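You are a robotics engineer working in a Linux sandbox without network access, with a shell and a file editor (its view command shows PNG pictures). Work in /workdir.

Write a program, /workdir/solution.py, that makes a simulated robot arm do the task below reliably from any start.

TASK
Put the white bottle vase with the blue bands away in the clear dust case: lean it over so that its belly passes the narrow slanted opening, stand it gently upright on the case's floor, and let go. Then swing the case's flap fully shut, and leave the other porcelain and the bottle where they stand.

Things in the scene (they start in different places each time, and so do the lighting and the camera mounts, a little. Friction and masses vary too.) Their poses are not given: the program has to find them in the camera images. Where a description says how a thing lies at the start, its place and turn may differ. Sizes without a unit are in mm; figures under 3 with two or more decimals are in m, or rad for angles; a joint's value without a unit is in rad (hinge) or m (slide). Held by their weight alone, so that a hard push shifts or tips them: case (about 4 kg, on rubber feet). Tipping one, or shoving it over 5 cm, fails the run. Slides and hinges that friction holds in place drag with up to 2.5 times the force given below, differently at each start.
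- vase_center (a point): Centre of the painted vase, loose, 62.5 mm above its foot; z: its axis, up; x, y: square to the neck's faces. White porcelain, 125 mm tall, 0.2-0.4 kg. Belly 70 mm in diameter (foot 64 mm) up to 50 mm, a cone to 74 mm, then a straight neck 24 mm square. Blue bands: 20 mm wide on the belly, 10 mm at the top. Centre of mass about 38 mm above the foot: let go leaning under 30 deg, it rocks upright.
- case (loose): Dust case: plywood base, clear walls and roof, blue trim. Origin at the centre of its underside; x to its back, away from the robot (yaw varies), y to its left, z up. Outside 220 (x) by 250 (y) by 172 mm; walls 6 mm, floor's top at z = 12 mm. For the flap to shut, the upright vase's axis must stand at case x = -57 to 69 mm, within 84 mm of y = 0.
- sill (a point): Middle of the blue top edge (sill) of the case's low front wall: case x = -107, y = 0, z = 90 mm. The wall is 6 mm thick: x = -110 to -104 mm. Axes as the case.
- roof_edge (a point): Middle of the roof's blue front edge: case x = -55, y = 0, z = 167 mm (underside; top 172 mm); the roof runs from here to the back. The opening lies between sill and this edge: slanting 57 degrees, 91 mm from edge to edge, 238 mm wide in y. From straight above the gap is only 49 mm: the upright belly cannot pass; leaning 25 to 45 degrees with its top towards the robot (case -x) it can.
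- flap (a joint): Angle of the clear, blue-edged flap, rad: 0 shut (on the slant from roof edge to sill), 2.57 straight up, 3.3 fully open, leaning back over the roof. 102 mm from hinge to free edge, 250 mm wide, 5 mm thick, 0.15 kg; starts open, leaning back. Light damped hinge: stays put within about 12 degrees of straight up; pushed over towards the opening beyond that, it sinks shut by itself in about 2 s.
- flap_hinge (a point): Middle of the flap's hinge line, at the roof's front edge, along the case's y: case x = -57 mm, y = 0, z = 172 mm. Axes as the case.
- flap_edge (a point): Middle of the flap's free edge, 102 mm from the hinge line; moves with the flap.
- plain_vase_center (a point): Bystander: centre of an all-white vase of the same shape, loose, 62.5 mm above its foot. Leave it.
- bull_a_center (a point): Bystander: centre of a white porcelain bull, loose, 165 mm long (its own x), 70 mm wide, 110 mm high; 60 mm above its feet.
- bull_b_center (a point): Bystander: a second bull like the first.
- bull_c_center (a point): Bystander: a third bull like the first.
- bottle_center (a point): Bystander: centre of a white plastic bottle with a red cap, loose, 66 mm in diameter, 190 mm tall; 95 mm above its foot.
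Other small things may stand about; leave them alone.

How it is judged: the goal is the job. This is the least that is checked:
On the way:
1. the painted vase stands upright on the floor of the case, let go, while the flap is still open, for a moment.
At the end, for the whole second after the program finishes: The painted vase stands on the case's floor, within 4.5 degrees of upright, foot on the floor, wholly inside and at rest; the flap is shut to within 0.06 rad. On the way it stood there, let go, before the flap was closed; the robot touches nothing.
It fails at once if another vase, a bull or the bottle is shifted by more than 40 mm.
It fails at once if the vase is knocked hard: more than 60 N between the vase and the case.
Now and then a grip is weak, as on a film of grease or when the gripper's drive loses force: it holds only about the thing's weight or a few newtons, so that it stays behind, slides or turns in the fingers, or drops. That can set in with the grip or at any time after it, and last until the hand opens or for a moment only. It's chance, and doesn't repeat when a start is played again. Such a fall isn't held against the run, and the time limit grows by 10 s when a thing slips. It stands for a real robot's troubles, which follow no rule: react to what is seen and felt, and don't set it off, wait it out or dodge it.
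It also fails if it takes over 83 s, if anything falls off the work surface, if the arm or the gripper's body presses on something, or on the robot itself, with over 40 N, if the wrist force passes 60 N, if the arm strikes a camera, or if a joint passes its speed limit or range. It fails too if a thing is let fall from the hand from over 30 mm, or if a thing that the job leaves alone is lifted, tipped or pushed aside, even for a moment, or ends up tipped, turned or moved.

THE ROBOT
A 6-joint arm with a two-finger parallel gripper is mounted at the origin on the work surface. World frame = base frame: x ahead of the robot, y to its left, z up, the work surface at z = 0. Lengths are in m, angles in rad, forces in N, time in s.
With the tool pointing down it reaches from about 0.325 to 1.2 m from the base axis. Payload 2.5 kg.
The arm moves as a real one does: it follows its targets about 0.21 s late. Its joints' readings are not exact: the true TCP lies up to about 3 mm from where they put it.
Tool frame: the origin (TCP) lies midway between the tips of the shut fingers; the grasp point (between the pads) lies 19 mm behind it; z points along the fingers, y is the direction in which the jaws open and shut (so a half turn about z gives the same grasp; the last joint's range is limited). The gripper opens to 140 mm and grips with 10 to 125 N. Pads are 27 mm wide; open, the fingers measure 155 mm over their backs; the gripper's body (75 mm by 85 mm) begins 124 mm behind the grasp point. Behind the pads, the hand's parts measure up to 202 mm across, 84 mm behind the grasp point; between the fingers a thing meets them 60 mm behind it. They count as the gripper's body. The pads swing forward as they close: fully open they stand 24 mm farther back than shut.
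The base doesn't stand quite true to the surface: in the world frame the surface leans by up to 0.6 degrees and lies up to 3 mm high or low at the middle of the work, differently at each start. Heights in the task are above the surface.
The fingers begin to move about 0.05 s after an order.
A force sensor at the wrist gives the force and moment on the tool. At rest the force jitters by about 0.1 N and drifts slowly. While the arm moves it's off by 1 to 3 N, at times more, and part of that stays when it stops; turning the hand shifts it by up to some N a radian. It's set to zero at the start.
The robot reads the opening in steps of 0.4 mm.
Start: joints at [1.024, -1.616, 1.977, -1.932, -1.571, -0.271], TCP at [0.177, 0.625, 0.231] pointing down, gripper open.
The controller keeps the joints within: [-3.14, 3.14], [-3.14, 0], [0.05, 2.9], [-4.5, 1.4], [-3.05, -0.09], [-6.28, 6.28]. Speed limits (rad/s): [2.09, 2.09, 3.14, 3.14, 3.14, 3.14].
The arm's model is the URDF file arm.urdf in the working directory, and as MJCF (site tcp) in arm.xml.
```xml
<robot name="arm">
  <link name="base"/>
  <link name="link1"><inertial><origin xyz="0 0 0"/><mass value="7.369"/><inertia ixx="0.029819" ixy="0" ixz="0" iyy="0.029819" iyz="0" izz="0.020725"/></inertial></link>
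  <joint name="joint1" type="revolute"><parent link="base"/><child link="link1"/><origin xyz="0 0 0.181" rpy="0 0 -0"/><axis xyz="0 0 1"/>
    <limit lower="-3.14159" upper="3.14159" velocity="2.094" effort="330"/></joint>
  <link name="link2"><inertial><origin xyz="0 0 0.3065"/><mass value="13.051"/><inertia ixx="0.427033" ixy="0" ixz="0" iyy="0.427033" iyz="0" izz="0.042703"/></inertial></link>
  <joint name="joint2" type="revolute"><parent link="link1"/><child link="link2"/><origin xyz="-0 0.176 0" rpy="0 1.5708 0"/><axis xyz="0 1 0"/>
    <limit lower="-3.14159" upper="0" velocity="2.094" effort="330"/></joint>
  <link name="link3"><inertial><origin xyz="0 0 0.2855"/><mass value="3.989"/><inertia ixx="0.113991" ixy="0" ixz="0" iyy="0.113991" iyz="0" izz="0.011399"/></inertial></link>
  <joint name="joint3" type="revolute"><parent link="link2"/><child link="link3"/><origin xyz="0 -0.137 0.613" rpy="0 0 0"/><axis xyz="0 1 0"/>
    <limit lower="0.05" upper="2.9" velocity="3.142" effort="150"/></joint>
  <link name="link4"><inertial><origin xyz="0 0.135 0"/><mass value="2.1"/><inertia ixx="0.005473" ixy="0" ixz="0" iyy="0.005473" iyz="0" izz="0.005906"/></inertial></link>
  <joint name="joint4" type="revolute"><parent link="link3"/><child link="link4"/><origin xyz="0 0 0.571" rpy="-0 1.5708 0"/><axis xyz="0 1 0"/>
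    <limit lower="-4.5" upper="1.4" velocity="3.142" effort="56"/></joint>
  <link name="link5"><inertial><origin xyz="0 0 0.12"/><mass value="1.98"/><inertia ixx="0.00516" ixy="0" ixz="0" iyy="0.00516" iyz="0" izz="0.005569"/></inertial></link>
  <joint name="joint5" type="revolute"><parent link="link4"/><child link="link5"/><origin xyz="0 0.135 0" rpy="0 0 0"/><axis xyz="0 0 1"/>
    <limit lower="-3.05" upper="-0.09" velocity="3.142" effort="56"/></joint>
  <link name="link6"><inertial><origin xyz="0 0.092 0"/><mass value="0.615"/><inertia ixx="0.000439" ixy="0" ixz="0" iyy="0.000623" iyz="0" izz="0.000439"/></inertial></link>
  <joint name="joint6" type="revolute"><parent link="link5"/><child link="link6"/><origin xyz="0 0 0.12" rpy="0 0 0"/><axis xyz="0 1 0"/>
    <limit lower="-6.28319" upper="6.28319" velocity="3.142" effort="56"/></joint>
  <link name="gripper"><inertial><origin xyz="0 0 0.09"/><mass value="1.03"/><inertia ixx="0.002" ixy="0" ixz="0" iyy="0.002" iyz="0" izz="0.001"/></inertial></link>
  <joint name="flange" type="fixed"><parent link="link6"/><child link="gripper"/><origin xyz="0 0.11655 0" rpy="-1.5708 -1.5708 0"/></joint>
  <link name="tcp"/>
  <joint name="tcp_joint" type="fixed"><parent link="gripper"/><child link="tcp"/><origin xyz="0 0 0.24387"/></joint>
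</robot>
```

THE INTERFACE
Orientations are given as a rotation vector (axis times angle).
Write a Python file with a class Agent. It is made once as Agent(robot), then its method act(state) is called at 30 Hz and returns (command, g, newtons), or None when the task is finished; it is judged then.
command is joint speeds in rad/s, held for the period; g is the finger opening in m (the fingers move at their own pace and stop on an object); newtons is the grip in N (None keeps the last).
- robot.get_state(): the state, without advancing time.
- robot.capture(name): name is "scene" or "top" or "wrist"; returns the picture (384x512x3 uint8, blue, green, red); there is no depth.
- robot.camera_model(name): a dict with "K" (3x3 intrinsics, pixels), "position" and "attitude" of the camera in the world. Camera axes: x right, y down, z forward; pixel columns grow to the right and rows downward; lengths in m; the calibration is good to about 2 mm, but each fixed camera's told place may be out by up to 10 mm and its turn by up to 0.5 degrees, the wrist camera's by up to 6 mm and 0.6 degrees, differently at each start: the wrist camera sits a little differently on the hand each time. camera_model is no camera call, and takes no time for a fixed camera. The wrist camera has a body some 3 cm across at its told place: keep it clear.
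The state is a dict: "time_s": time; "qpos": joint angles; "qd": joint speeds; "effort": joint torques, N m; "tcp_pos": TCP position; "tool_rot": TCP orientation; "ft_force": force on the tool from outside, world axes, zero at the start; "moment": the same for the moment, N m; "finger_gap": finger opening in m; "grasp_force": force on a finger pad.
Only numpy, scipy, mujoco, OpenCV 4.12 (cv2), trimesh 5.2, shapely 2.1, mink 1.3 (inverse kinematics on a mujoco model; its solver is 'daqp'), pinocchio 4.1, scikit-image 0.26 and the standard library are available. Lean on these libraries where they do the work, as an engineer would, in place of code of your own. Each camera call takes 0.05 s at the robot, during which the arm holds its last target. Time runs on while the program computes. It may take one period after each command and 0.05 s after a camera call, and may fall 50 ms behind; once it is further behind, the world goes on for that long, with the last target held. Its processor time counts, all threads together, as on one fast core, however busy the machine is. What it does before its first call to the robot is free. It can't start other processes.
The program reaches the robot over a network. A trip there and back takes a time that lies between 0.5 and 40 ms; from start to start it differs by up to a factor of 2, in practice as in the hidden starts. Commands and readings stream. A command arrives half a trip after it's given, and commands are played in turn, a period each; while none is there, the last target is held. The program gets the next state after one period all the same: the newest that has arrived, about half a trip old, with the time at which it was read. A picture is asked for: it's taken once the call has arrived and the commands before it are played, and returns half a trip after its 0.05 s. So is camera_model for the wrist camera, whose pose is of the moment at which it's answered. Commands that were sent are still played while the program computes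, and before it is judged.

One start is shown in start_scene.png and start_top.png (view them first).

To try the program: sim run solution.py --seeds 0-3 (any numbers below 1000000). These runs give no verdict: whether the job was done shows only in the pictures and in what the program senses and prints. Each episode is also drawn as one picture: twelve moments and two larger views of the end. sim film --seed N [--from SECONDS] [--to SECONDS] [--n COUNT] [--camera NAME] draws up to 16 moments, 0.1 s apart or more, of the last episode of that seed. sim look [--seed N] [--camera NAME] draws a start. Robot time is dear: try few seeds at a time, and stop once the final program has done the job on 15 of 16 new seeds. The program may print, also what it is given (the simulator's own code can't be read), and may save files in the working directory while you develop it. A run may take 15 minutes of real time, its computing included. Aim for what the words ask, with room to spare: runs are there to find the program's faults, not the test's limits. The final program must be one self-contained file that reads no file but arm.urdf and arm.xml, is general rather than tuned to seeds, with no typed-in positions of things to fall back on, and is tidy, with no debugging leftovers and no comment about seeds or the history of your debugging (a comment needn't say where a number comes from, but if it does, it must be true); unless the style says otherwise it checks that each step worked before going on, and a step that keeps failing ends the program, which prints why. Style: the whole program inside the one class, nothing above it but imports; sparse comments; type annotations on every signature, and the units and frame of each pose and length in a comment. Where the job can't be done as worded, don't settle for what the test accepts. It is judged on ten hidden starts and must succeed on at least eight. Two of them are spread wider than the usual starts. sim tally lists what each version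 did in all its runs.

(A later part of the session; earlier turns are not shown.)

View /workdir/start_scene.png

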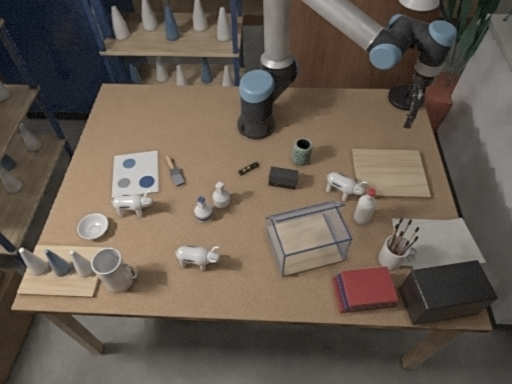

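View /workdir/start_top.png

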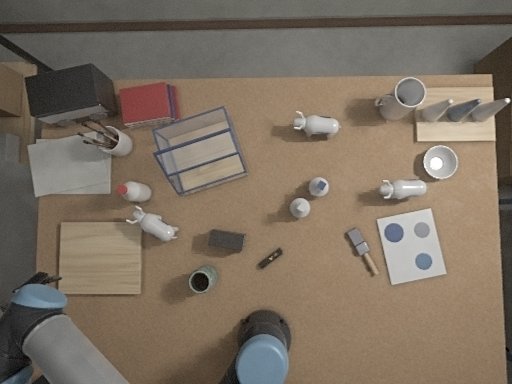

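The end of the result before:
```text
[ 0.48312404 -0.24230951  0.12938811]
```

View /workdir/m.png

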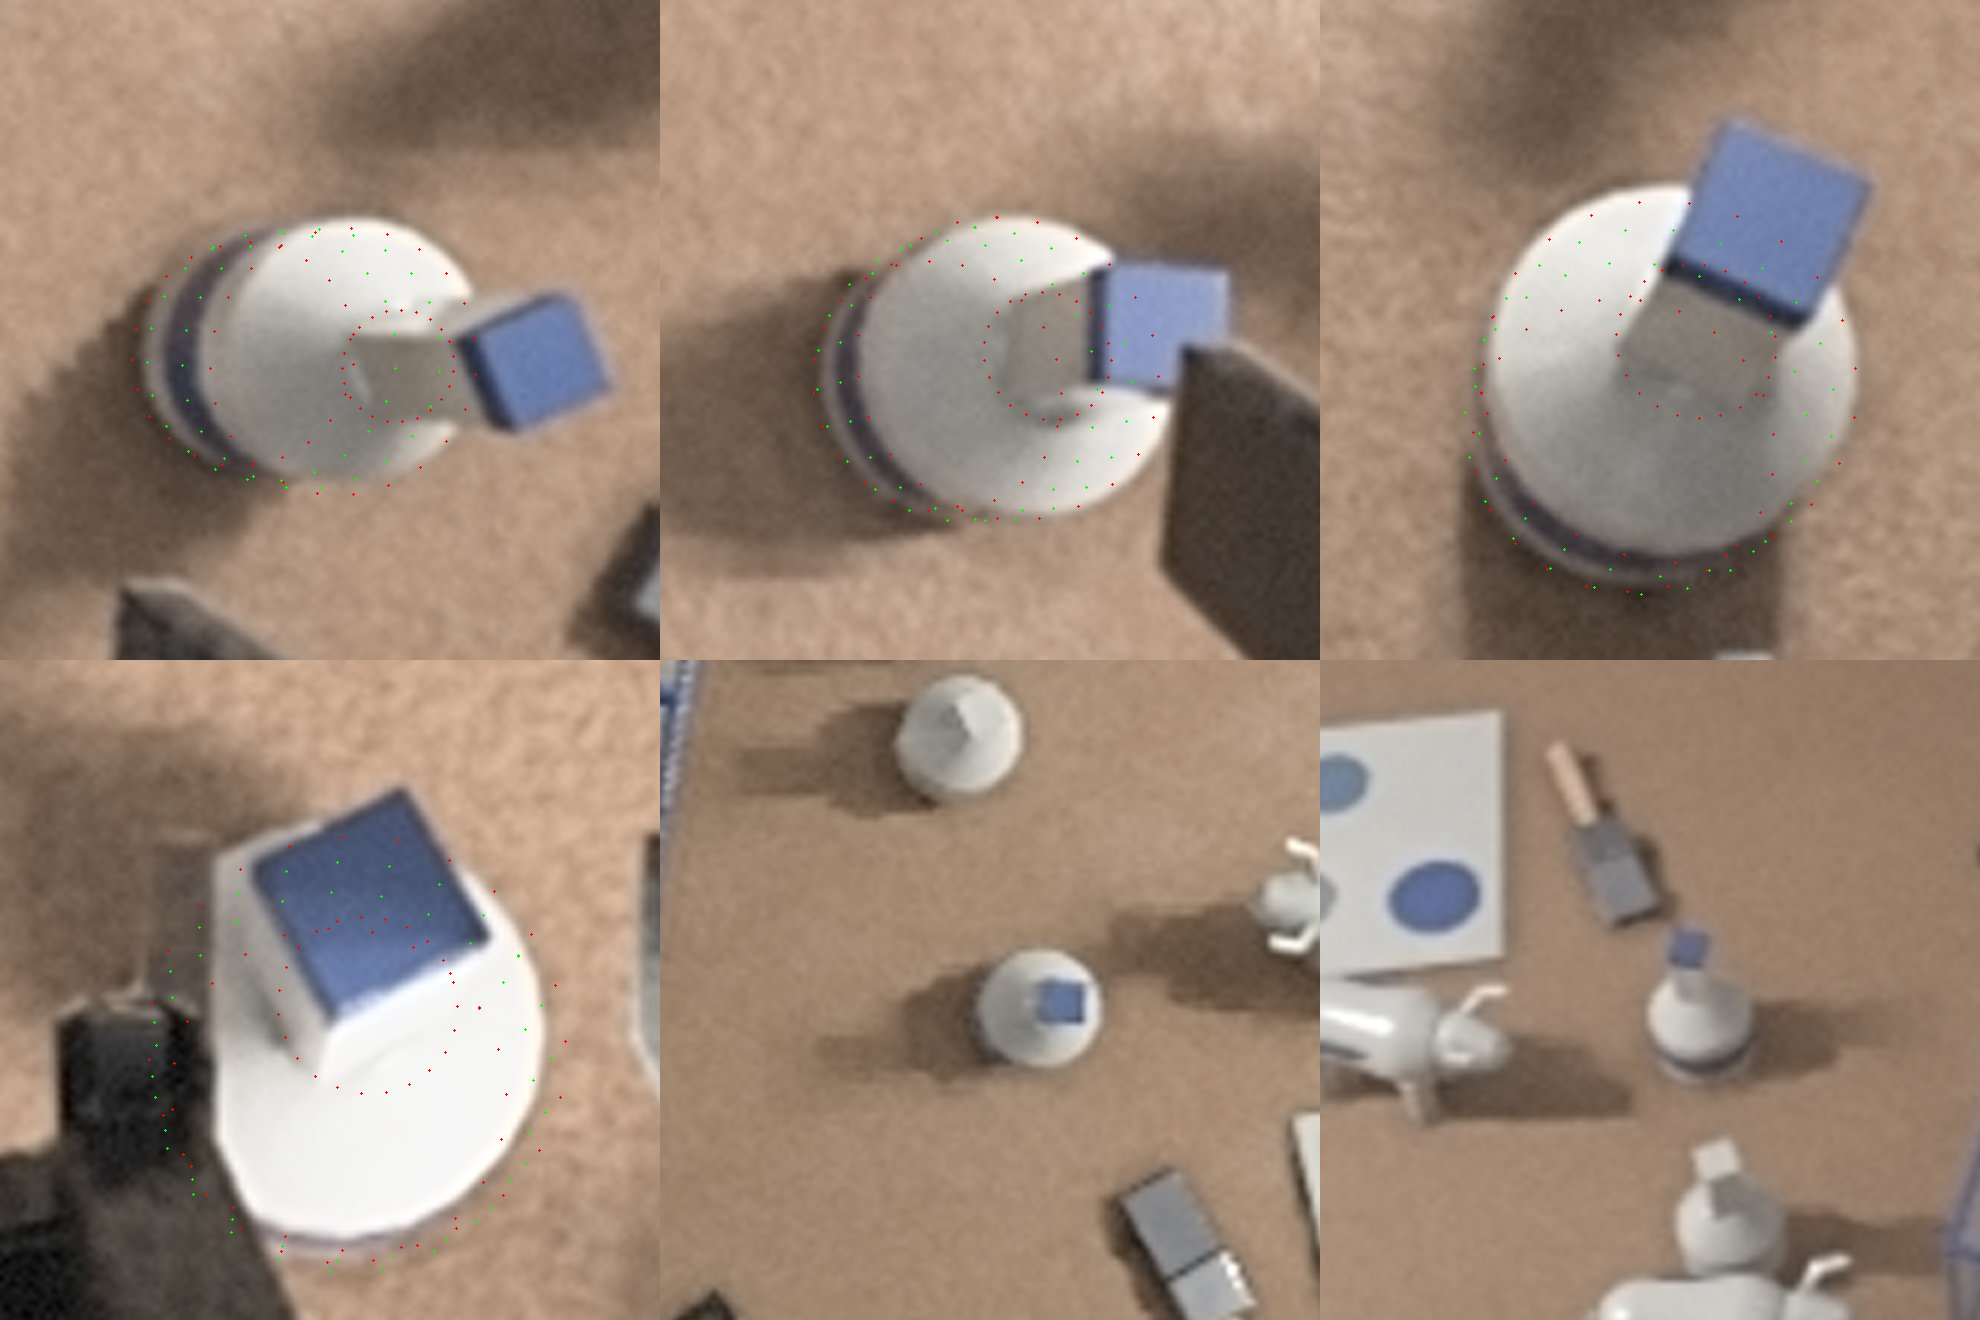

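```bash
cd /workdir; cat > solution.py <<'E'
from itertools import product
from types import SimpleNamespace
from typing import Any, Callable, Generator, Iterable, Sequence

import cv2
import mink
import mujoco
import numpy as np
from scipy.interpolate import CubicSpline, PchipInterpolator
from scipy.optimize import least_squares
from scipy.spatial.transform import Rotation


class Agent:
    """Stands the painted vase in the dust case and shuts the flap.

    Lengths are in m and angles in rad. A pose is a 4x4 matrix, in the world frame unless its comment
    says otherwise. The vase's frame has its origin at the middle of the foot and z along the axis.
    """

    RATE = 30.0  # Hz
    FLOOR = 0.012  # m, case frame
    HINGE = np.array([-0.057, 0.0, 0.172])  # m, case frame
    FLAP_SLANT = np.radians(237)  # rad, direction of the shut flap from case x towards case z
    FLAP_OPEN = 3.3  # rad
    GRIP_POINT = (-0.004, 0.0, 0.087)  # m, TCP in the vase's frame
    GRIP_TILT = np.radians(28)  # rad, tool against the vase's axis: keeps the fingers off the roof
    GRIP_FORCE = 70.0  # N
    NECK = 0.024  # m, width
    GAP_OPEN = 0.050  # m, finger opening around the neck
    CARRY_HEIGHT = 0.155  # m, foot above the table: clears the other porcelain
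    # Way in: the foot's x and z (m, case frame), the lean (degrees), the share of the sideways swing.
    WAY_IN = np.array([
        (-0.1030, 0.1600, 22, 1.0), (-0.0835, 0.1305, 31, 1.0), (-0.0675, 0.1110, 35, 1.0),
        (-0.0525, 0.0905, 35, 1.0), (-0.0360, 0.0690, 32, 0.8), (-0.0370, 0.0390, 19, 0.3),
        (-0.0440, 0.0235, 7, 0.05), (-0.0480, 0.0180, 0, 0.0)])

    def __init__(self, robot: Any) -> None:
        self.robot = robot
        self.model = self.build_model()
        self.kin = mink.Configuration(self.model)
        self.reach = mink.FrameTask("tcp", "site", position_cost=1.0, orientation_cost=0.3, lm_damping=0.1)
        self.limits = [mink.ConfigurationLimit(self.model, min_distance_from_limits=0.04)]
        self.state: dict[str, Any] = {}
        self.q = np.zeros(6)  # rad, the arm's joint target
        self.gap = 0.14  # m, ordered finger opening
        self.mount = np.eye(4)  # wrist camera in the tool frame
        self.wrist_k = np.eye(3)  # px, wrist camera intrinsics
        self.case = np.eye(4)
        self.flap = self.FLAP_OPEN  # rad
        self.held: np.ndarray | None = None  # vase in the tool frame while gripped
        self.job = self.run()

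    def act(self, state: dict[str, Any]) -> tuple[np.ndarray, float, float] | None:
        self.state = state
        try:
            target = next(self.job, None)
        except RuntimeError as reason:
            print(f"Stopped at {state['time_s']:.1f} s: {reason}")
            return None
        if target is None:
            return None
        speeds = (target - self.q) * self.RATE
        self.q = target
        return speeds, self.gap, self.GRIP_FORCE

    # ---- The job. Each step yields one joint target per period.

    def run(self) -> Generator:
        self.q = np.array(self.state["qpos"])
        camera = self.robot.camera_model("wrist")
        self.wrist_k = camera["K"]
        self.mount = np.linalg.inv(self.tool()) @ self.pose(camera["position"], camera["attitude"])
        overview = [self.look("top"), self.look("scene")]
        self.case = self.search_case(overview[0], self.pose((0.62, 0, 0)), (0.26, 0.48, 0.9), 0.010)
        vase = self.search_table(overview)
        yield from self.survey_case()
        vase = yield from self.inspect_vase(vase)
        yield from self.grip(vase)
        yield from self.put_in()
        yield from self.shut_flap()

    def survey_case(self) -> Generator:
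        """Measures the case, and the wrist camera's mounting error, from three sides."""
        yield from self.move([self.pose((0, 0, 0.09)) @ self.tool()], 0.4, settle=False)
        views = []
        for x, y, z, heading, tilt in ((-0.05, 0.06, 0.33, 55, 15), (-0.135, 0, 0.24, 0, 35),
                                       (-0.06, 0.01, 0.32, -50, 20)):
            yield from self.move([self.case @ self.aim((x, y, z), *np.radians((heading, tilt)))], 0.5)
            views.append(self.look("wrist"))
            if len(views) == 1:
                self.case = self.search_case(views[0], self.case, (0.04, 0.04, 0.1), 0.003)
        if not self.fit_case(views, calibrate=True):
            raise RuntimeError("the case's blue trim was not found")

    def inspect_vase(self, guess: np.ndarray) -> Generator:
        """Returns the pose of the standing vase, measured from above with the wrist camera."""
        self.gap = 0.10
        spot = guess[:3, 3]
        heading = np.arctan2(spot[1], spot[0])
        above = self.pose(spot, (0, 0, heading)) @ self.aim((-0.06, 0.02, 0.23), 0, 0.25)
        yield from self.move([self.pose((0, 0, 0.08)) @ above, above], 0.4)
        vase = self.measure_standing(self.look("wrist"), guess)
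        if vase is None:
            raise RuntimeError("the painted vase was not found")
        return vase

    def grip(self, vase: np.ndarray) -> Generator:
        self.gap = self.GAP_OPEN
        grip = self.aim(self.GRIP_POINT, 0, self.GRIP_TILT)
        turns = [vase @ self.pose(turn=(0, 0, k * np.pi / 2)) for k in range(4)]
        for vase in sorted(turns, key=lambda v: -v[:3, 0] @ self.case[:3, 0]):
            near = vase @ grip @ self.pose((0, 0, -0.075))
            if self.plan([self.pose((0, 0, 0.05)) @ near, near, vase @ grip]) is not None:
                break
        else:
            raise RuntimeError("no clear way to the vase's neck")
        yield from self.move([self.pose((0, 0, 0.05)) @ near, near], 0.25)
        vase = self.fit_vase(self.look("wrist"), vase, (0.01, 0.01, 0.001, 0.004, 0.004, 0.2))[0]
        yield from self.move([vase @ grip], 0.08, guard=self.bump(10))
        self.gap = 0.0
        yield from self.wait(2.0, lambda: self.state["finger_gap"] < self.NECK + 0.003)
        yield from self.wait(0.4)
        self.held = np.linalg.inv(grip)
        self.held = self.measure_held(self.look("wrist"))
        yield from self.move([self.pose((0, 0, 0.015)) @ self.tool()], 0.05)
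        self.held = self.measure_held(self.look("wrist"))

    def put_in(self) -> Generator:
        way = self.choose_way()
        start = self.tool() @ self.held
        x, y, _ = (np.linalg.inv(self.case) @ start)[:3, 3]
        high = self.pose((0, 0, self.CARRY_HEIGHT - 0.015)) @ start
        corner = self.case @ self.pose((min(x, -0.17), np.sign(y) * 0.19, self.CARRY_HEIGHT))
        front = self.case @ self.pose((-0.16, way[0][1, 3], self.CARRY_HEIGHT + 0.005))
        yield from self.carry([high, corner, front], 0.2, settle=False)
        yield from self.carry([self.case @ way[0]], 0.1)
        view = self.look("wrist")
        self.held = self.measure_held(view)
        self.fit_case([view], calibrate=False)
        yield from self.carry([self.case @ v for v in way], 0.045, guard=self.bump(8))
        self.held = self.measure_held(self.look("wrist"))
        yield from self.carry([self.case @ way[-1]], 0.02)
        yield from self.carry([self.case @ self.pose((0, 0, -0.012)) @ way[-1]], 0.006, guard=self.bump(4))
        vase = self.tool() @ self.held
        self.gap = self.GAP_OPEN
        yield from self.wait(2.0, lambda: self.state["finger_gap"] > self.GAP_OPEN - 0.004)
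        self.held = None
        yield from self.move([self.tool() @ self.pose((0, 0, -0.11))], 0.1, guard=self.bump(10), settle=False)
        yield from self.move([self.case @ self.aim((-0.12, way[-1][1, 3], 0.22), 0, 0.65)], 0.2)
        self.measure_standing(self.look("wrist"), vase)

    def choose_way(self) -> list[np.ndarray]:
        """Vase poses through the opening (case frame), swung sideways if the arm needs the room."""
        profile = PchipInterpolator(np.arange(len(self.WAY_IN)), self.WAY_IN)
        slant = np.array([np.cos(self.FLAP_SLANT), 0, np.sin(self.FLAP_SLANT)])
        belly = self.pose((0, 0, 0.03))
        options = product((0, 0.04, -0.04), np.radians((0, 10, -10, 20, -20, 30, -30)))
        for y, swing in sorted(options, key=lambda o: abs(o[0]) * 3 + abs(o[1])):
            way = []
            for x, z, lean, share in profile(np.linspace(0, len(self.WAY_IN) - 1, 15)):
                vase = self.pose((x, y, z), (0, -np.radians(lean), 0)) @ belly
                vase[:3, :3] = self.pose(turn=slant * swing * share)[:3, :3] @ vase[:3, :3]
                way.append(vase @ np.linalg.inv(belly))
            tools = [self.case @ v @ np.linalg.inv(self.held) for v in way]
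            q = self.solve(tools[-1], self.q)
            if q is not None and self.plan(tools[::-1], q, spare=0.003) is not None:
                return way
        raise RuntimeError("the arm cannot reach through the opening")

    def shut_flap(self) -> Generator:
        """Pushes the flap over from behind with the shut fingertips, then lets it sink."""
        self.gap = 0.0
        arc = []
        for angle in np.linspace(self.flap, 1.95, 8):
            edge = self.flap_pose(angle) @ (0.098, 0, 0, 1)  # m, case frame
            arc.append(self.case @ self.aim(edge[:3] + (0.016, 0, -0.016), 0, 0))
        behind = self.case @ self.pose((0.02, 0, 0)) @ np.linalg.inv(self.case) @ arc[0]
        over = self.case @ self.aim((-0.09, 0, 0.31), 0, 0.2)
        yield from self.move([over, self.pose((0, 0, 0.07)) @ behind, behind], 0.2, guard=self.bump(12))
        yield from self.move(arc, 0.08, guard=self.bump(15), check=False, settle=False)
        yield from self.move([self.case @ self.aim((-0.13, 0, 0.30), 0, 0.3)], 0.15, check=False)
        yield from self.wait(2.0)
        self.look("wrist")

    # ---- Motion

    def wait(self, seconds: float, until: Callable[[], bool] = lambda: False) -> Generator:
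        for _ in range(round(seconds * self.RATE)):
            if until():
                return True
            yield self.q
        return False

    def bump(self, newtons: float) -> Callable[[], bool]:
        """A guard that fires once the wrist force has changed by this much."""
        before = np.array(self.state["ft_force"])
        return lambda: np.linalg.norm(self.state["ft_force"] - before) > newtons

    def carry(self, vases: Sequence[np.ndarray], speed: float, **options: Any) -> Generator:
        """Moves the held vase through the given poses, at speed m/s."""
        return (yield from self.move([v @ np.linalg.inv(self.held) for v in vases], speed, **options))

    def move(self, tools: Sequence[np.ndarray], speed: float, guard: Callable[[], bool] = lambda: False,
             check: bool = True, settle: bool = True) -> Generator:
        """Moves the tool through the given poses, at speed m/s. Returns False if the guard stopped it."""
        path = self.plan(tools, check=check)
        if path is None:
            raise RuntimeError("the arm has no clear path")
        joints, lengths = path
        knots = np.r_[0, np.cumsum(np.maximum(lengths / speed, np.abs(np.diff(joints, axis=0)).max(1) / 1.3) + 1e-4)]
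        ramp = np.hanning(16)
        progress = np.cumsum(np.convolve(np.ones(int(knots[-1] * self.RATE) + 1), ramp))
        clear = True
        for target in PchipInterpolator(knots, joints)(progress / progress[-1] * knots[-1]):
            yield target
            if guard():
                clear = False
                break
        if clear and settle:
            yield from self.wait(1.0, lambda: guard() or self.at_rest())
            clear = not guard()
        if not clear:
            # The arm lags its target, so the target is taken back to where the arm is.
            stop = np.array(self.state["qpos"])
            yield from np.linspace(self.q, stop, int(np.abs(stop - self.q).max() * self.RATE) + 2)[1:]
            yield from self.wait(0.4)
        return clear

    def at_rest(self) -> bool:
        return np.abs(self.state["qpos"] - self.q).max() < 4e-4

    def plan(self, tools: Sequence[np.ndarray], q: np.ndarray | None = None, check: bool = True,
             spare: float = 0.0) -> tuple[np.ndarray, np.ndarray] | None:
        """Joint angles along straight lines through the tool poses and each step's length (m), or None."""
        joints, lengths = [self.q if q is None else q], []
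        self.kin.update(joints[0])
        start = self.kin.get_transform_frame_to_world("tcp", "site").as_matrix()
        least = min(spare, self.clearance(joints[0]) - 0.001) if q is None else spare
        for goal in tools:
            shift = goal[:3, 3] - start[:3, 3]
            turn = Rotation.from_matrix(goal[:3, :3] @ start[:3, :3].T).as_rotvec()
            length = np.linalg.norm(np.r_[shift, 0.2 * turn])
            count = int(length / 0.025) + 1
            for share in np.arange(1, count + 1) / count:
                tool = self.pose(start[:3, 3] + share * shift, share * turn)
                tool[:3, :3] = tool[:3, :3] @ start[:3, :3]
                angles = self.solve(tool, joints[-1])
                if angles is None or np.abs(angles - joints[-1]).max() > 0.3:
                    return None
                if check and self.clearance(angles) < least:
                    return None
                joints.append(angles)
                lengths.append(length / count)
            start = goal
        return np.array(joints), np.array(lengths)

    def solve(self, tool: np.ndarray, q: np.ndarray) -> np.ndarray | None:
        self.kin.update(q)
        self.reach.set_target(mink.SE3.from_matrix(tool))
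        for _ in range(30):
            if np.abs(self.reach.compute_error(self.kin)).max() < 1e-4:
                return self.kin.q.copy()
            step = mink.solve_ik(self.kin, [self.reach], 1.0, "daqp", damping=1e-8, limits=self.limits)
            self.kin.integrate_inplace(step / max(1.0, np.abs(step).max() / 0.4), 1.0)
        return None

    def clearance(self, q: np.ndarray) -> float:
        """Least distance (m, up to 0.01) between things in the collision model that must not touch."""
        data = self.kin.data
        for index, pose in enumerate((self.case, self.case @ self.flap_pose(self.flap))):
            data.mocap_pos[index] = pose[:3, 3]
            mujoco.mju_mat2Quat(data.mocap_quat[index], pose[:3, :3].ravel())
        held = self.pose((0, 0, -0.25)) if self.held is None else self.held  # parked inside the hand
        self.model.body("vase").pos = held[:3, 3]
        mujoco.mju_mat2Quat(self.model.body("vase").quat, held[:3, :3].ravel())
        self.kin.update(q)
        mujoco.mj_collision(self.model, data)
        return data.contact.dist.min(initial=0.01)

    def build_model(self) -> mujoco.MjModel:
        """The arm with padded collision shapes, the case, and a ceiling over the things on the table."""
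        spec = mujoco.MjSpec.from_file("arm.xml")
        base, forearm, wall, floor, clutter, table = 1, 2, 4, 8, 16, 32
        shape = mujoco.mjtGeom
        world = spec.worldbody
        case, flap = world.add_body(mocap=True), world.add_body(mocap=True)
        hand = spec.body("gripper").add_body(pos=spec.site("tcp").pos)
        vase = hand.add_body(name="vase")
        wrist = base | wall | clutter
        fingers = base | forearm | wall | floor | table
        # m, each body's own frame: the capsule's ends and radius; what it is; what it must avoid.
        for body, ends, radius, kind, avoid in (
                (world, (0, 0, 0, 0, 0, 0.21), 0.105, base, 0),
                (spec.body("link2"), (0, -0.13, 0, 0, 0.03, 0), 0.098, base, 0),
                (spec.body("link2"), (0, 0, 0, 0, 0, 0.6), 0.08, base, 0),
                (spec.body("link3"), (0, 0, 0.01, 0, 0, 0.57), 0.055, forearm, wall | clutter),
                (spec.body("link4"), (0, -0.03, 0, 0, 0.13, 0), 0.056, 0, wrist),
                (spec.body("link5"), (0, 0, -0.03, 0, 0, 0.13), 0.056, 0, wrist),
                (spec.body("link5"), (0, -0.01, 0.12, 0, 0.066, 0.12), 0.056, 0, wrist),
                (hand, (0, 0, -0.28, 0, 0, -0.19), 0.056, 0, fingers),
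                (hand, (0.079, -0.022, -0.235, 0.079, -0.022, -0.22), 0.035, 0, fingers)):
            body.add_geom(type=shape.mjGEOM_CAPSULE, fromto=ends, size=(radius, 0, 0),
                          contype=kind, conaffinity=avoid)
        # m, each body's own frame: the box's centre and half sizes; what it is; what it must avoid.
        for body, centre, half, kind, avoid in (
                (hand, (0, 0, -0.027), (0.0135, 0.035, 0.027), 0, fingers),
                (hand, (0, 0, -0.070), (0.016, 0.070, 0.018), 0, fingers),
                (hand, (0, 0, -0.116), (0.020, 0.082, 0.028), 0, fingers),
                (hand, (0, 0, -0.165), (0.040, 0.070, 0.022), 0, fingers),
                (vase, (0, 0, 0.1), (0.012, 0.012, 0.025), 0, wall),
                (case, (-0.107, 0, 0.045), (0.003, 0.125, 0.045), wall, 0),
                (case, (0.107, 0, 0.086), (0.003, 0.125, 0.086), wall, 0),
                (case, (0, 0.122, 0.086), (0.11, 0.003, 0.086), wall, 0),
                (case, (0, -0.122, 0.086), (0.11, 0.003, 0.086), wall, 0),
                (case, (0.0275, 0, 0.1695), (0.0825, 0.125, 0.0025), wall, 0),
                (case, (0, 0, 0.006), (0.11, 0.125, 0.006), floor, 0),
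                (flap, (0.051, 0, 0), (0.051, 0.125, 0.0025), wall, 0)):
            body.add_geom(type=shape.mjGEOM_BOX, pos=centre, size=half, contype=kind, conaffinity=avoid)
        spec.add_mesh(name="belly", uservert=self.belly_points().ravel())
        vase.add_geom(type=shape.mjGEOM_MESH, meshname="belly", contype=0, conaffinity=wall)
        for height, kind in ((0.19, clutter), (0.004, table)):
            world.add_geom(type=shape.mjGEOM_PLANE, pos=(0, 0, height), size=(2, 2, 1), contype=kind, conaffinity=0)
        for geom in spec.geoms:
            geom.margin = 0.01
        return spec.compile()

    # ---- Geometry

    @staticmethod
    def pose(point: Sequence[float] = (0, 0, 0), turn: Sequence[float] = (0, 0, 0)) -> np.ndarray:
        """Pose from a position (m) and a rotation vector (rad), in the caller's frame."""
        pose = np.eye(4)
        pose[:3, :3] = cv2.Rodrigues(np.array(turn, float))[0]
        pose[:3, 3] = point
        return pose

    def aim(self, point: Sequence[float], heading: float, tilt: float) -> np.ndarray:
        """Tool pose in the caller's frame: pointing down, tilted towards the heading, camera uppermost."""
        return self.pose(point, (0, 0, heading)) @ self.pose(turn=(0, -tilt, 0)) @ np.diag((1.0, -1, -1, 1))

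    def tool(self) -> np.ndarray:
        return self.pose(self.state["tcp_pos"], self.state["tool_rot"])

    def flap_pose(self, angle: float) -> np.ndarray:
        """The flap in the case frame, x from the hinge to the free edge."""
        return self.pose(self.HINGE, (0, angle - self.FLAP_SLANT, 0))

    @staticmethod
    def apply(pose: np.ndarray, points: np.ndarray) -> np.ndarray:
        return points @ pose[:3, :3].T + pose[:3, 3]

    @staticmethod
    def belly_points() -> np.ndarray:
        """Rings around the belly and cone (m, vase frame)."""
        return np.array([(r * np.cos(a), r * np.sin(a), z) for a in np.arange(32) * np.pi / 16
                         for r, z in ((0.032, 0), (0.035, 0.008), (0.035, 0.05), (0.014, 0.074))])

    def trim(self, flap: float) -> tuple[np.ndarray, np.ndarray]:
        """End points of the blue bars' centre lines (m, case frame) and their widths (m); the flap's last."""
        fixed = [((x, -0.11, z), (x, 0.11, z)) for x, z in ((-0.107, 0.087), (-0.053, 0.1705), (0.107, 0.1695))]
        moving = [((0.0965, -0.11, -0.001), (0.0965, 0.11, -0.001))]
        for y in (-0.122, 0.122):
            fixed += [((-0.035, y, 0.17), (0.095, y, 0.17)), ((-0.1, y, 0.1), (-0.062, y, 0.161)),
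                      ((-0.09, y, 0.015), (0.09, y, 0.015))]
            moving.append(((0.018, y, -0.001), (0.088, y, -0.001)))
        bars = np.vstack([fixed, self.apply(self.flap_pose(flap), np.array(moving))])
        return bars, np.repeat((0.0066, 0.009), (len(fixed), len(moving)))

    def trim_points(self, flap: float, count: int) -> np.ndarray:
        """Points along each bar (m, case frame)."""
        bars = self.trim(flap)[0]
        return np.linspace(bars[:, 0], bars[:, 1], count, axis=1)

    # ---- Vision

    def look(self, name: str) -> SimpleNamespace:
        """A picture, its blueness (-0.2 table, 0 white, 0.25 paint), the camera's pose and a hand mask."""
        image = cv2.GaussianBlur(self.robot.capture(name).astype(np.float32), (0, 0), 0.7)
        blue = (image[..., 0] - image[..., 2]) / (image[..., 0] + image[..., 2] + 20)
        view = SimpleNamespace(image=image, blue=blue, free=np.ones_like(blue), tool=self.tool())
        if name != "wrist":
            camera = self.robot.camera_model(name)
            view.k, view.camera = camera["K"], self.pose(camera["position"], camera["attitude"])
            return view
        view.k, view.camera = self.wrist_k, view.tool @ self.mount
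        half = self.state["finger_gap"] / 2
        tip = -0.024 * (half / 0.07) ** 2
        # m, tool frame: slices (half thickness, inner y, outer y, z) of a finger's pad and of its links.
        pad = ((0.015, half - 0.002, half + 0.009, tip + 0.002), (0.015, half - 0.002, half + 0.014, tip - 0.06))
        links = ((0.018, half - 0.002, half + 0.04, tip - 0.052), (0.024, 0.0, 0.09, -0.145))
        for side, part in product((-1, 1), (pad, links)):
            corners = [(s * x, side * y, z) for x, *ys, z in part for y in ys for s in (-1, 1)]
            pixels = self.project(view, self.apply(view.tool, np.array(corners)))
            cv2.fillConvexPoly(view.free, cv2.convexHull(np.int32(pixels)), 0)
        view.free = cv2.erode(view.free, np.ones((5, 5)))
        return view

    def project(self, view: SimpleNamespace, points: np.ndarray) -> np.ndarray:
        """Pixels of world points (m)."""
        rays = (points - view.camera[:3, 3]) @ (view.camera[:3, :3] @ view.k.T)
        return rays[..., :2] / rays[..., 2:]

    @staticmethod
    def sample(image: np.ndarray, pixels: np.ndarray) -> np.ndarray:
        return cv2.remap(image, pixels.astype(np.float32), None, cv2.INTER_LINEAR)

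    @staticmethod
    def adjust(errors: Callable[[np.ndarray], np.ndarray], start: np.ndarray, sigma: np.ndarray,
               scale: float) -> np.ndarray:
        """Minimises pixel errors, discounting those beyond scale px, with a prior of sigma about zero."""
        def residuals(z: np.ndarray) -> np.ndarray:
            e = errors(z * sigma)
            return np.r_[np.sign(e) * scale * np.sqrt(np.log1p((e / scale) ** 2)), z]
        return least_squares(residuals, start / sigma, method="lm", max_nfev=8 * len(start), ftol=1e-4).x * sigma

    def search_case(self, view: SimpleNamespace, about: np.ndarray, span: Sequence[float], step: float) -> np.ndarray:
        """The case pose whose trim covers most thin blue lines, within span (x, y in m, yaw) of a pose."""
        pixel = np.linalg.norm(view.camera[:3, 3] - about[:3, 3]) / view.k[0, 0]  # m
        size = 2 * int(0.008 / pixel) + 3
        lines = np.minimum(cv2.morphologyEx(view.blue, cv2.MORPH_TOPHAT, np.ones((size, size))), 0.2)
        lines = cv2.GaussianBlur(lines * view.free, (0, 0), 0.5 * step / pixel)
        spots = about[:3, 3] + np.array(list(product(*(np.arange(-s, s, step) for s in span[:2]), (0,))))
        points = self.trim_points(self.flap, 4).reshape(-1, 3) @ about[:3, :3].T
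        found = []
        for yaw in np.arange(-span[2], span[2], step / 0.13):
            turn = self.pose(turn=(0, 0, yaw))
            scores = self.sample(lines, self.project(view, spots[:, None] + self.apply(turn, points))).mean(1)
            best = turn @ about
            best[:3, 3] = spots[scores.argmax()]
            found.append((scores.max(), best))
        return max(found, key=lambda f: f[0])[1]

    def match_trim(self, view: SimpleNamespace, case: np.ndarray, flap: float, reach: float) -> tuple[np.ndarray, ...]:
        """For points along the trim: whether a bar lies within reach px across it, its pixel, the normal."""
        points = self.apply(case, self.trim_points(flap, 14))
        pixels = self.project(view, points)
        normals = np.gradient(pixels, axis=1)[..., ::-1].reshape(-1, 2) * (1, -1)
        normals /= np.linalg.norm(normals, axis=1, keepdims=True)
        depths = (points - view.camera[:3, 3]) @ view.camera[:3, 2]
        half = (self.trim(flap)[1][:, None] / 2 * view.k[0, 0] / depths).reshape(-1, 1)
        pixels = pixels.reshape(-1, 2)
        offsets = np.arange(-reach, reach + 0.1, 0.2)

        def across(image: np.ndarray, shift: np.ndarray) -> np.ndarray:
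            return self.sample(image, pixels[:, None] + (offsets + shift)[..., None] * normals[:, None])

        rise, fall = (np.maximum(across(view.blue, s * (half - 1)) - across(view.blue, s * (half + 1)), 0)
                      for s in (-1, 1))
        strength = np.sqrt(rise * fall) * across(view.free, -half - 1) * across(view.free, half + 1)
        return strength.max(1) > 0.04, pixels + offsets[strength.argmax(1), None] * normals, normals

    def fit_case(self, views: Sequence[SimpleNamespace], calibrate: bool) -> bool:
        """Fits the case and flap, and if asked the camera mount, to the trim. Keeps only a good fit."""
        if calibrate:
            sigma = np.array((0.03, 0.03, 0.002, 0.004, 0.004, 0.1, 0.03) + (0.003,) * 3 + (0.006,) * 3)
        else:
            sigma = np.array((0.004, 0.004, 0.001, 0.001, 0.001, 0.01, 0.03))

        def unpack(x: np.ndarray) -> tuple[np.ndarray, float, np.ndarray]:
            mount = self.mount @ self.pose(x[7:10], x[10:]) if calibrate else self.mount
            for view in views:
                view.camera = view.tool @ mount
            return self.case @ self.pose(x[:3], x[3:6]), self.flap + x[6], mount

        def errors(x: np.ndarray) -> np.ndarray:
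            case, flap, _ = unpack(x)
            points = self.apply(case, self.trim_points(flap, 14)).reshape(-1, 3)
            return np.concatenate([((self.project(view, points) - pixels) * normals).sum(1)[seen]
                                   for view, (seen, pixels, normals) in zip(views, matches)])

        x = np.zeros(len(sigma))
        for reach in (16, 8, 3) if calibrate else (6, 3):
            matches = [self.match_trim(view, *unpack(x)[:2], reach) for view in views]
            x = self.adjust(errors, x, sigma, reach / 4)
        if (np.abs(errors(x)) < 1).sum() < 40 * len(views):
            return False
        self.case, self.flap, self.mount = unpack(x)
        return True

    def likeness(self, view: SimpleNamespace, feet: np.ndarray, axes: np.ndarray) -> np.ndarray:
        """How much the picture looks like the painted vase (0 to 1), for each foot position (m) and axis."""
        blue = np.clip((view.blue - 0.02) / 0.1, 0, 1)
        pale = np.clip((view.blue + 0.17) / 0.08, 0, 1)
        white = (pale - blue) * np.clip(view.image[..., 0] / np.median(view.image[..., 0]) * 3 - 2, 0, 1)
        eye = view.camera[:3, 3] - feet - 0.06 * axes
        eye /= np.linalg.norm(eye, axis=1, keepdims=True)
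        side = np.cross(axes, eye)
        broadside = np.linalg.norm(side, axis=1)
        side /= broadside[:, None] + 1e-9
        basis = np.stack([np.cross(side, axes), side, axes], axis=1)

        def share(image: np.ndarray, rings: Iterable[tuple[float, float]], degrees: Sequence[float]) -> np.ndarray:
            points = np.array([(r * np.cos(a), r * np.sin(a), z) for r, z in rings for a in np.radians(degrees)])
            pixels = self.project(view, feet[:, None] + points @ basis)
            seen = self.sample(view.free, pixels)
            return ((self.sample(image, pixels) * seen).sum(1) + 0.3) / (seen.sum(1) + 0.6)

        cap = share(blue, [(0.007, 0.122)], range(0, 360, 60))
        around_cap = 1 - share(blue, [(0.024, 0.122)], range(45, 360, 45))
        cone = share(white, [(0.028, 0.056)], range(-90, 91, 30))
        band = share(blue, [(0.035, 0.028)], range(-60, 61, 30))
        outside = 1 - share(pale, [(0.044, 0.02), (0.044, 0.05)], (-110, -90, 90, 110))
        weight = np.clip(2 * broadside - 0.8, 0, 1)
        return (cap + weight * band) / (1 + weight) * around_cap * (0.2 + 0.8 * cone) * (0.5 + 0.5 * outside)

    def search_table(self, views: Sequence[SimpleNamespace]) -> np.ndarray:
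        """The pose of the painted vase standing on the table, from the fixed cameras."""
        feet = np.array(list(product(np.arange(0.2, 0.95, 0.004), np.arange(-0.7, 0.7, 0.004), (0,))))
        tops = self.project(views[0], feet + (0, 0, 0.122)).reshape(-1, 2, 2)
        feet = feet[self.sample(views[0].blue, tops).ravel() > 0.04]
        axes = np.tile((0, 0, 1.0), (len(feet), 1))
        scores = self.likeness(views[0], feet, axes)
        best = np.argsort(-scores)[:60]
        # The fixed cameras may disagree by some 20 mm.
        shifts = np.array(list(product(*[np.arange(-0.024, 0.025, 0.006)] * 2, (0,))))
        nearby = (feet[best, None] + shifts).reshape(-1, 3)
        second = self.likeness(views[1], nearby, axes[:1].repeat(len(nearby), 0)).reshape(len(best), -1).max(1)
        return self.pose(feet[best[np.argmax(scores[best] + second)]])

    def match_vase(self, view: SimpleNamespace, vase: np.ndarray, reach: float) -> tuple[np.ndarray, ...]:
        """Outline points (m, vase frame) with their edges' pixels and normals, and the share that has one."""
        cap = np.array(list(product((-0.0122, 0.0122), (-0.0122, 0.0122), (0.115, 0.125))))
        neck = np.array(list(product((-0.014, 0.014), (-0.014, 0.014), (0.06, 0.127))))
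        offsets = np.arange(-reach, reach + 0.1, 0.2)
        found, shares = [], []
        for solid, level in ((cap, 0.05), (self.belly_points(), -0.17)):
            corners = self.project(view, self.apply(vase, solid))
            loop = cv2.convexHull(np.float32(corners), returnPoints=False).ravel()
            loop = np.r_[loop, loop[0]]
            edges = np.diff(corners[loop], axis=0)
            knots = np.r_[0, np.cumsum(np.linalg.norm(edges, axis=1))]
            along = (np.arange(40) + 0.5) / 40 * knots[-1]
            points = np.stack([np.interp(along, knots, c) for c in solid[loop].T], axis=1)
            normals = edges[np.searchsorted(knots, along) - 1, ::-1] * (1, -1)
            normals /= np.linalg.norm(normals, axis=1, keepdims=True)
            pixels = self.project(view, self.apply(vase, points))
            line = pixels[:, None] + offsets[:, None] * normals[:, None]
            inner, outer = line - normals[:, None], line + normals[:, None]
            visible = self.sample(view.free, pixels[:, None]).ravel() > 0.5
            if solid is not cap:
                cover = cv2.convexHull(np.float32(self.project(view, self.apply(vase, neck))))
                visible &= [cv2.pointPolygonTest(cover, tuple(p), False) < 0 for p in pixels]
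            inside = self.sample(view.blue, inner - normals[:, None])
            drop = self.sample(view.blue, inner) - self.sample(view.blue, outer)
            drop *= (inside > level) * self.sample(view.free, outer)
            if solid is not cap:
                drop *= self.sample(view.blue, outer + normals[:, None]) < -0.07
            # Blueness picks the edge; the plain colour step places it without bias.
            step = np.linalg.norm(self.sample(view.image, inner) - self.sample(view.image, outer), axis=2)
            best = offsets[(step * (np.abs(offsets - offsets[drop.argmax(1), None]) < 1.1)).argmax(1)]
            good = visible & (drop.max(1) > 0.035)
            found.append((points[good], (pixels + best[:, None] * normals)[good], normals[good]))
            shares.append((good & (np.abs(best) < 1.3)).sum() / max(visible.sum(), 10))
        return *(np.vstack(part) for part in zip(*found)), np.mean(shares)

    def fit_vase(self, view: SimpleNamespace, guess: np.ndarray, sigma: Sequence[float]) -> tuple[np.ndarray, float]:
        """The vase pose that fits its outline, and the share that fits. sigma: m and rad, at the neck."""
        neck = self.pose((0, 0, 0.1))

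        def unpack(x: np.ndarray) -> np.ndarray:
            return guess @ neck @ self.pose(x[:3], x[3:]) @ np.linalg.inv(neck)

        def errors(x: np.ndarray) -> np.ndarray:
            return ((self.project(view, self.apply(unpack(x), points)) - pixels) * normals).sum(1)

        x = np.zeros(6)
        for reach in (9, 5, 3):
            points, pixels, normals, _ = self.match_vase(view, unpack(x), reach)
            x = self.adjust(errors, x, np.array(sigma), reach / 4)
        return unpack(x), self.match_vase(view, unpack(x), 3)[3]

    def measure_standing(self, view: SimpleNamespace, guess: np.ndarray) -> np.ndarray | None:
        """The pose of a vase that stands within 40 mm of the guess, or None."""
        feet = guess[:3, 3] + np.array(list(product(*[np.arange(-0.04, 0.041, 0.002)] * 2, (0,))))
        foot = feet[self.likeness(view, feet, np.tile((0, 0, 1.0), (len(feet), 1))).argmax()]
        fits = [self.fit_vase(view, self.pose(foot, (0, 0, yaw)), (0.01, 0.01, 0.003, 0.006, 0.006, 0.5))
                for yaw in np.radians((0, 30, 60))]
        vase, quality = max(fits, key=lambda f: f[1])
        return vase if quality > 0.5 else None

    def measure_held(self, view: SimpleNamespace) -> np.ndarray | None:
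        """The gripped vase in the tool frame, or None."""
        vase, quality = self.fit_vase(view, view.tool @ self.held, (0.004, 0.002, 0.003, 0.01, 0.05, 0.02))
        return np.linalg.inv(view.tool) @ vase if quality > 0.4 else self.held
E
cat > dev/tail.py <<'E'

import pickle as _pk, time as _t, functools as _ft, inspect as _in
_Base=Agent
def _p(T): return np.r_[T[:3,3]*1000,np.degrees(Rotation.from_matrix(T[:3,:3]).as_rotvec())].round(1)
class _Rob:
    def __init__(s,r,a): s.r=r; s.a=a
    def capture(s,n):
        im=s.r.capture(n); a=s.a
        a.shots.append(dict(name=n,im=im,cam=s.r.camera_model(n) if n!='wrist' else None,state=a.state,mount=a.mount,k=a.wrist_k,case=a.case,flap=a.flap,held=a.held,fits=[])); return im
    def __getattr__(s,k): return getattr(s.r,k)
class Agent(_Base):
    def __init__(s,r):
        np.set_printoptions(suppress=True,linewidth=200); s.shots=[]; s.log=[]; super().__init__(_Rob(r,s)); s.cpu=0
    def say(s,*a): print(f"{s.state['time_s']:5.1f}",*a)
    def act(s,st):
        t=_t.process_time()
        try: r=super().act(st)
        except Exception:
            import traceback; print(traceback.format_exc()); r=None
        s.cpu+=_t.process_time()-t
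        s.log.append(np.r_[st['time_s'],st['tcp_pos'],st['tool_rot'],st['ft_force'],st['moment'],st['finger_gap'],st['grasp_force'],s.q])
        if r is None or (st['time_s']>80 and len(s.log)%60==0):
            s.name=getattr(s,'name',f'/workdir/dev/d/r_{_t.time_ns()}.pkl'); _pk.dump(dict(shots=s.shots,log=np.array(s.log)),open(s.name,'wb')); s.say('end cpu',round(s.cpu,1),s.name)
        return r
    def fit_case(s,v,calibrate):
        c,m=s.case,s.mount; r=super().fit_case(v,calibrate); s.say('case',r,_p(s.case) if calibrate else '','d',_p(np.linalg.inv(c)@s.case),'flap',round(s.flap,3),_p(np.linalg.inv(m)@s.mount) if calibrate else ''); return r
    def fit_vase(s,v,g,sig):
        r=super().fit_vase(v,g,sig); s.shots[-1]['fits'].append(r); s.lastq=r[1]; return r
    def measure_standing(s,v,g):
        r=super().measure_standing(v,g); s.say('standing',None if r is None else (_p(np.linalg.inv(s.case)@r),((r-g)[:3,3]*1000).round(1)),[round(f[1],2) for f in s.shots[-1]['fits']]); return r
    def measure_held(s,v):
        r=super().measure_held(v); s.say('held',None if r is None else _p(s.aim(s.GRIP_POINT,0,s.GRIP_TILT)@r),[round(float(f[1]),2) for f in s.shots[-1]['fits']],'gap',s.state['finger_gap'],round(s.state['grasp_force'],1)); return r
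    def choose_way(s):
        r=super().choose_way(); s.say('way',_p(r[0])); return r
    def move(s,*a,**k):
        r=yield from super().move(*a,**k)
        if not r: s.say('guard',_p(np.linalg.inv(s.case)@s.tool()@(np.eye(4) if s.held is None else s.held)),s.state['ft_force'].round(1))
        return r
E
cat > dev/go.sh <<'E'
cd /workdir; cat solution.py dev/tail.py $2 > dev/logged.py; sim run dev/logged.py --seeds $1
E
cat > dev/off.py <<'E'
import sys,pickle,glob,time; sys.path.insert(0,'/workdir')
import numpy as np,cv2
from solution import Agent
from scipy.spatial.transform import Rotation
np.set_printoptions(suppress=True,linewidth=200)
def P(T): return np.r_[T[:3,3]*1000,np.degrees(Rotation.from_matrix(T[:3,:3]).as_rotvec())].round(1)
class Rb:
    def capture(s,n): return s.im
    def camera_model(s,n): return s.cam
rb=Rb(); a=Agent(rb)
def view(n,im,cam,st): rb.im,rb.cam=im,cam; a.state=st; return a.look(n)
def shot(s):
    a.mount,a.wrist_k,a.case,a.flap,a.held=s['mount'],s['k'],s['case'],s['flap'],s['held']; return view(s['name'],s['im'],s['cam'],s['state'])
E
cat > dev/t1.py <<'E'
from off import *
for f,ids,vi in((sorted(glob.glob('dev/d/p2*'))[0],(7,9,4),(14,15,6)),(sorted(glob.glob('dev/d/p1*'))[0],(3,4,7),(8,9))):
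    o=pickle.load(open(f,'rb')); a.state=o[2][3]; c=o[2][2]; a.wrist_k=c['K']; a.mount=np.linalg.inv(a.tool())@a.pose(c['position'],c['attitude']); m0=a.mount
    ov=[view(*o[0]),view(*o[1])]; t=time.time()
    a.case=a.search_case(ov[0],a.pose((.62,0,0)),(.26,.48,.9),.01); print(P(a.case),time.time()-t);t=time.time()
    v=a.search_table(ov); print(P(v),time.time()-t);t=time.time()
    vs=[view(*o[i]) for i in ids]; a.case=a.search_case(vs[0],a.case,(.04,.04,.1),.003); print(P(a.case),time.time()-t);t=time.time()
    print(a.fit_case(vs,True),P(a.case),a.flap,P(np.linalg.inv(m0)@a.mount),time.time()-t)
    for i in vi:
        t=time.time(); w=view(*o[i]); r=a.measure_standing(w,v); print(P(r),a.match_vase(w,r,3)[3],time.time()-t)
    a.q=o[9][3]['qpos']; a.held=np.linalg.inv(a.aim(a.GRIP_POINT,0,a.GRIP_TILT)); t=time.time(); print(P(a.choose_way()[0]),time.time()-t)
cv2.imwrite('m.png',np.hstack([(o[i][1]*(.6+.4*view(*o[i]).free[...,None])+(1-view(*o[i]).free[...,None])*[0,60,0]).astype(np.uint8) for i in(3,4,7,8)]))
E
python3 dev/t1.py
```

View /workdir/m.png

```text
[660.   90.    0.    0.    0.  -11.9] 0.3895711898803711
Traceback (most recent call last):
  File "/workdir/dev/t1.py", line 6, in <module>
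    v=a.search_table(ov); print(P(v),time.time()-t);t=time.time()
  File "/workdir/solution.py", line 511, in search_table
    feet = feet[self.sample(views[0].blue, tops).ravel() > 0.04]
                ~~~~~~~~~~~^^^^^^^^^^^^^^^^^^^^^
  File "/workdir/solution.py", line 406, in sample
    return cv2.remap(image, pixels.astype(np.float32), None, cv2.INTER_LINEAR)
           ~~~~~~~~~^^^^^^^^^^^^^^^^^^^^^^^^^^^^^^^^^^^^^^^^^^^^^^^^^^^^^^^^^^
cv2.error: OpenCV(4.12.0) /io/opencv/modules/imgproc/src/imgwarp.cpp:1713: error: (-215:Assertion failed) dst.cols < SHRT_MAX && dst.rows < SHRT_MAX && src.cols < SHRT_MAX && src.rows < SHRT_MAX in function 'remap'
```

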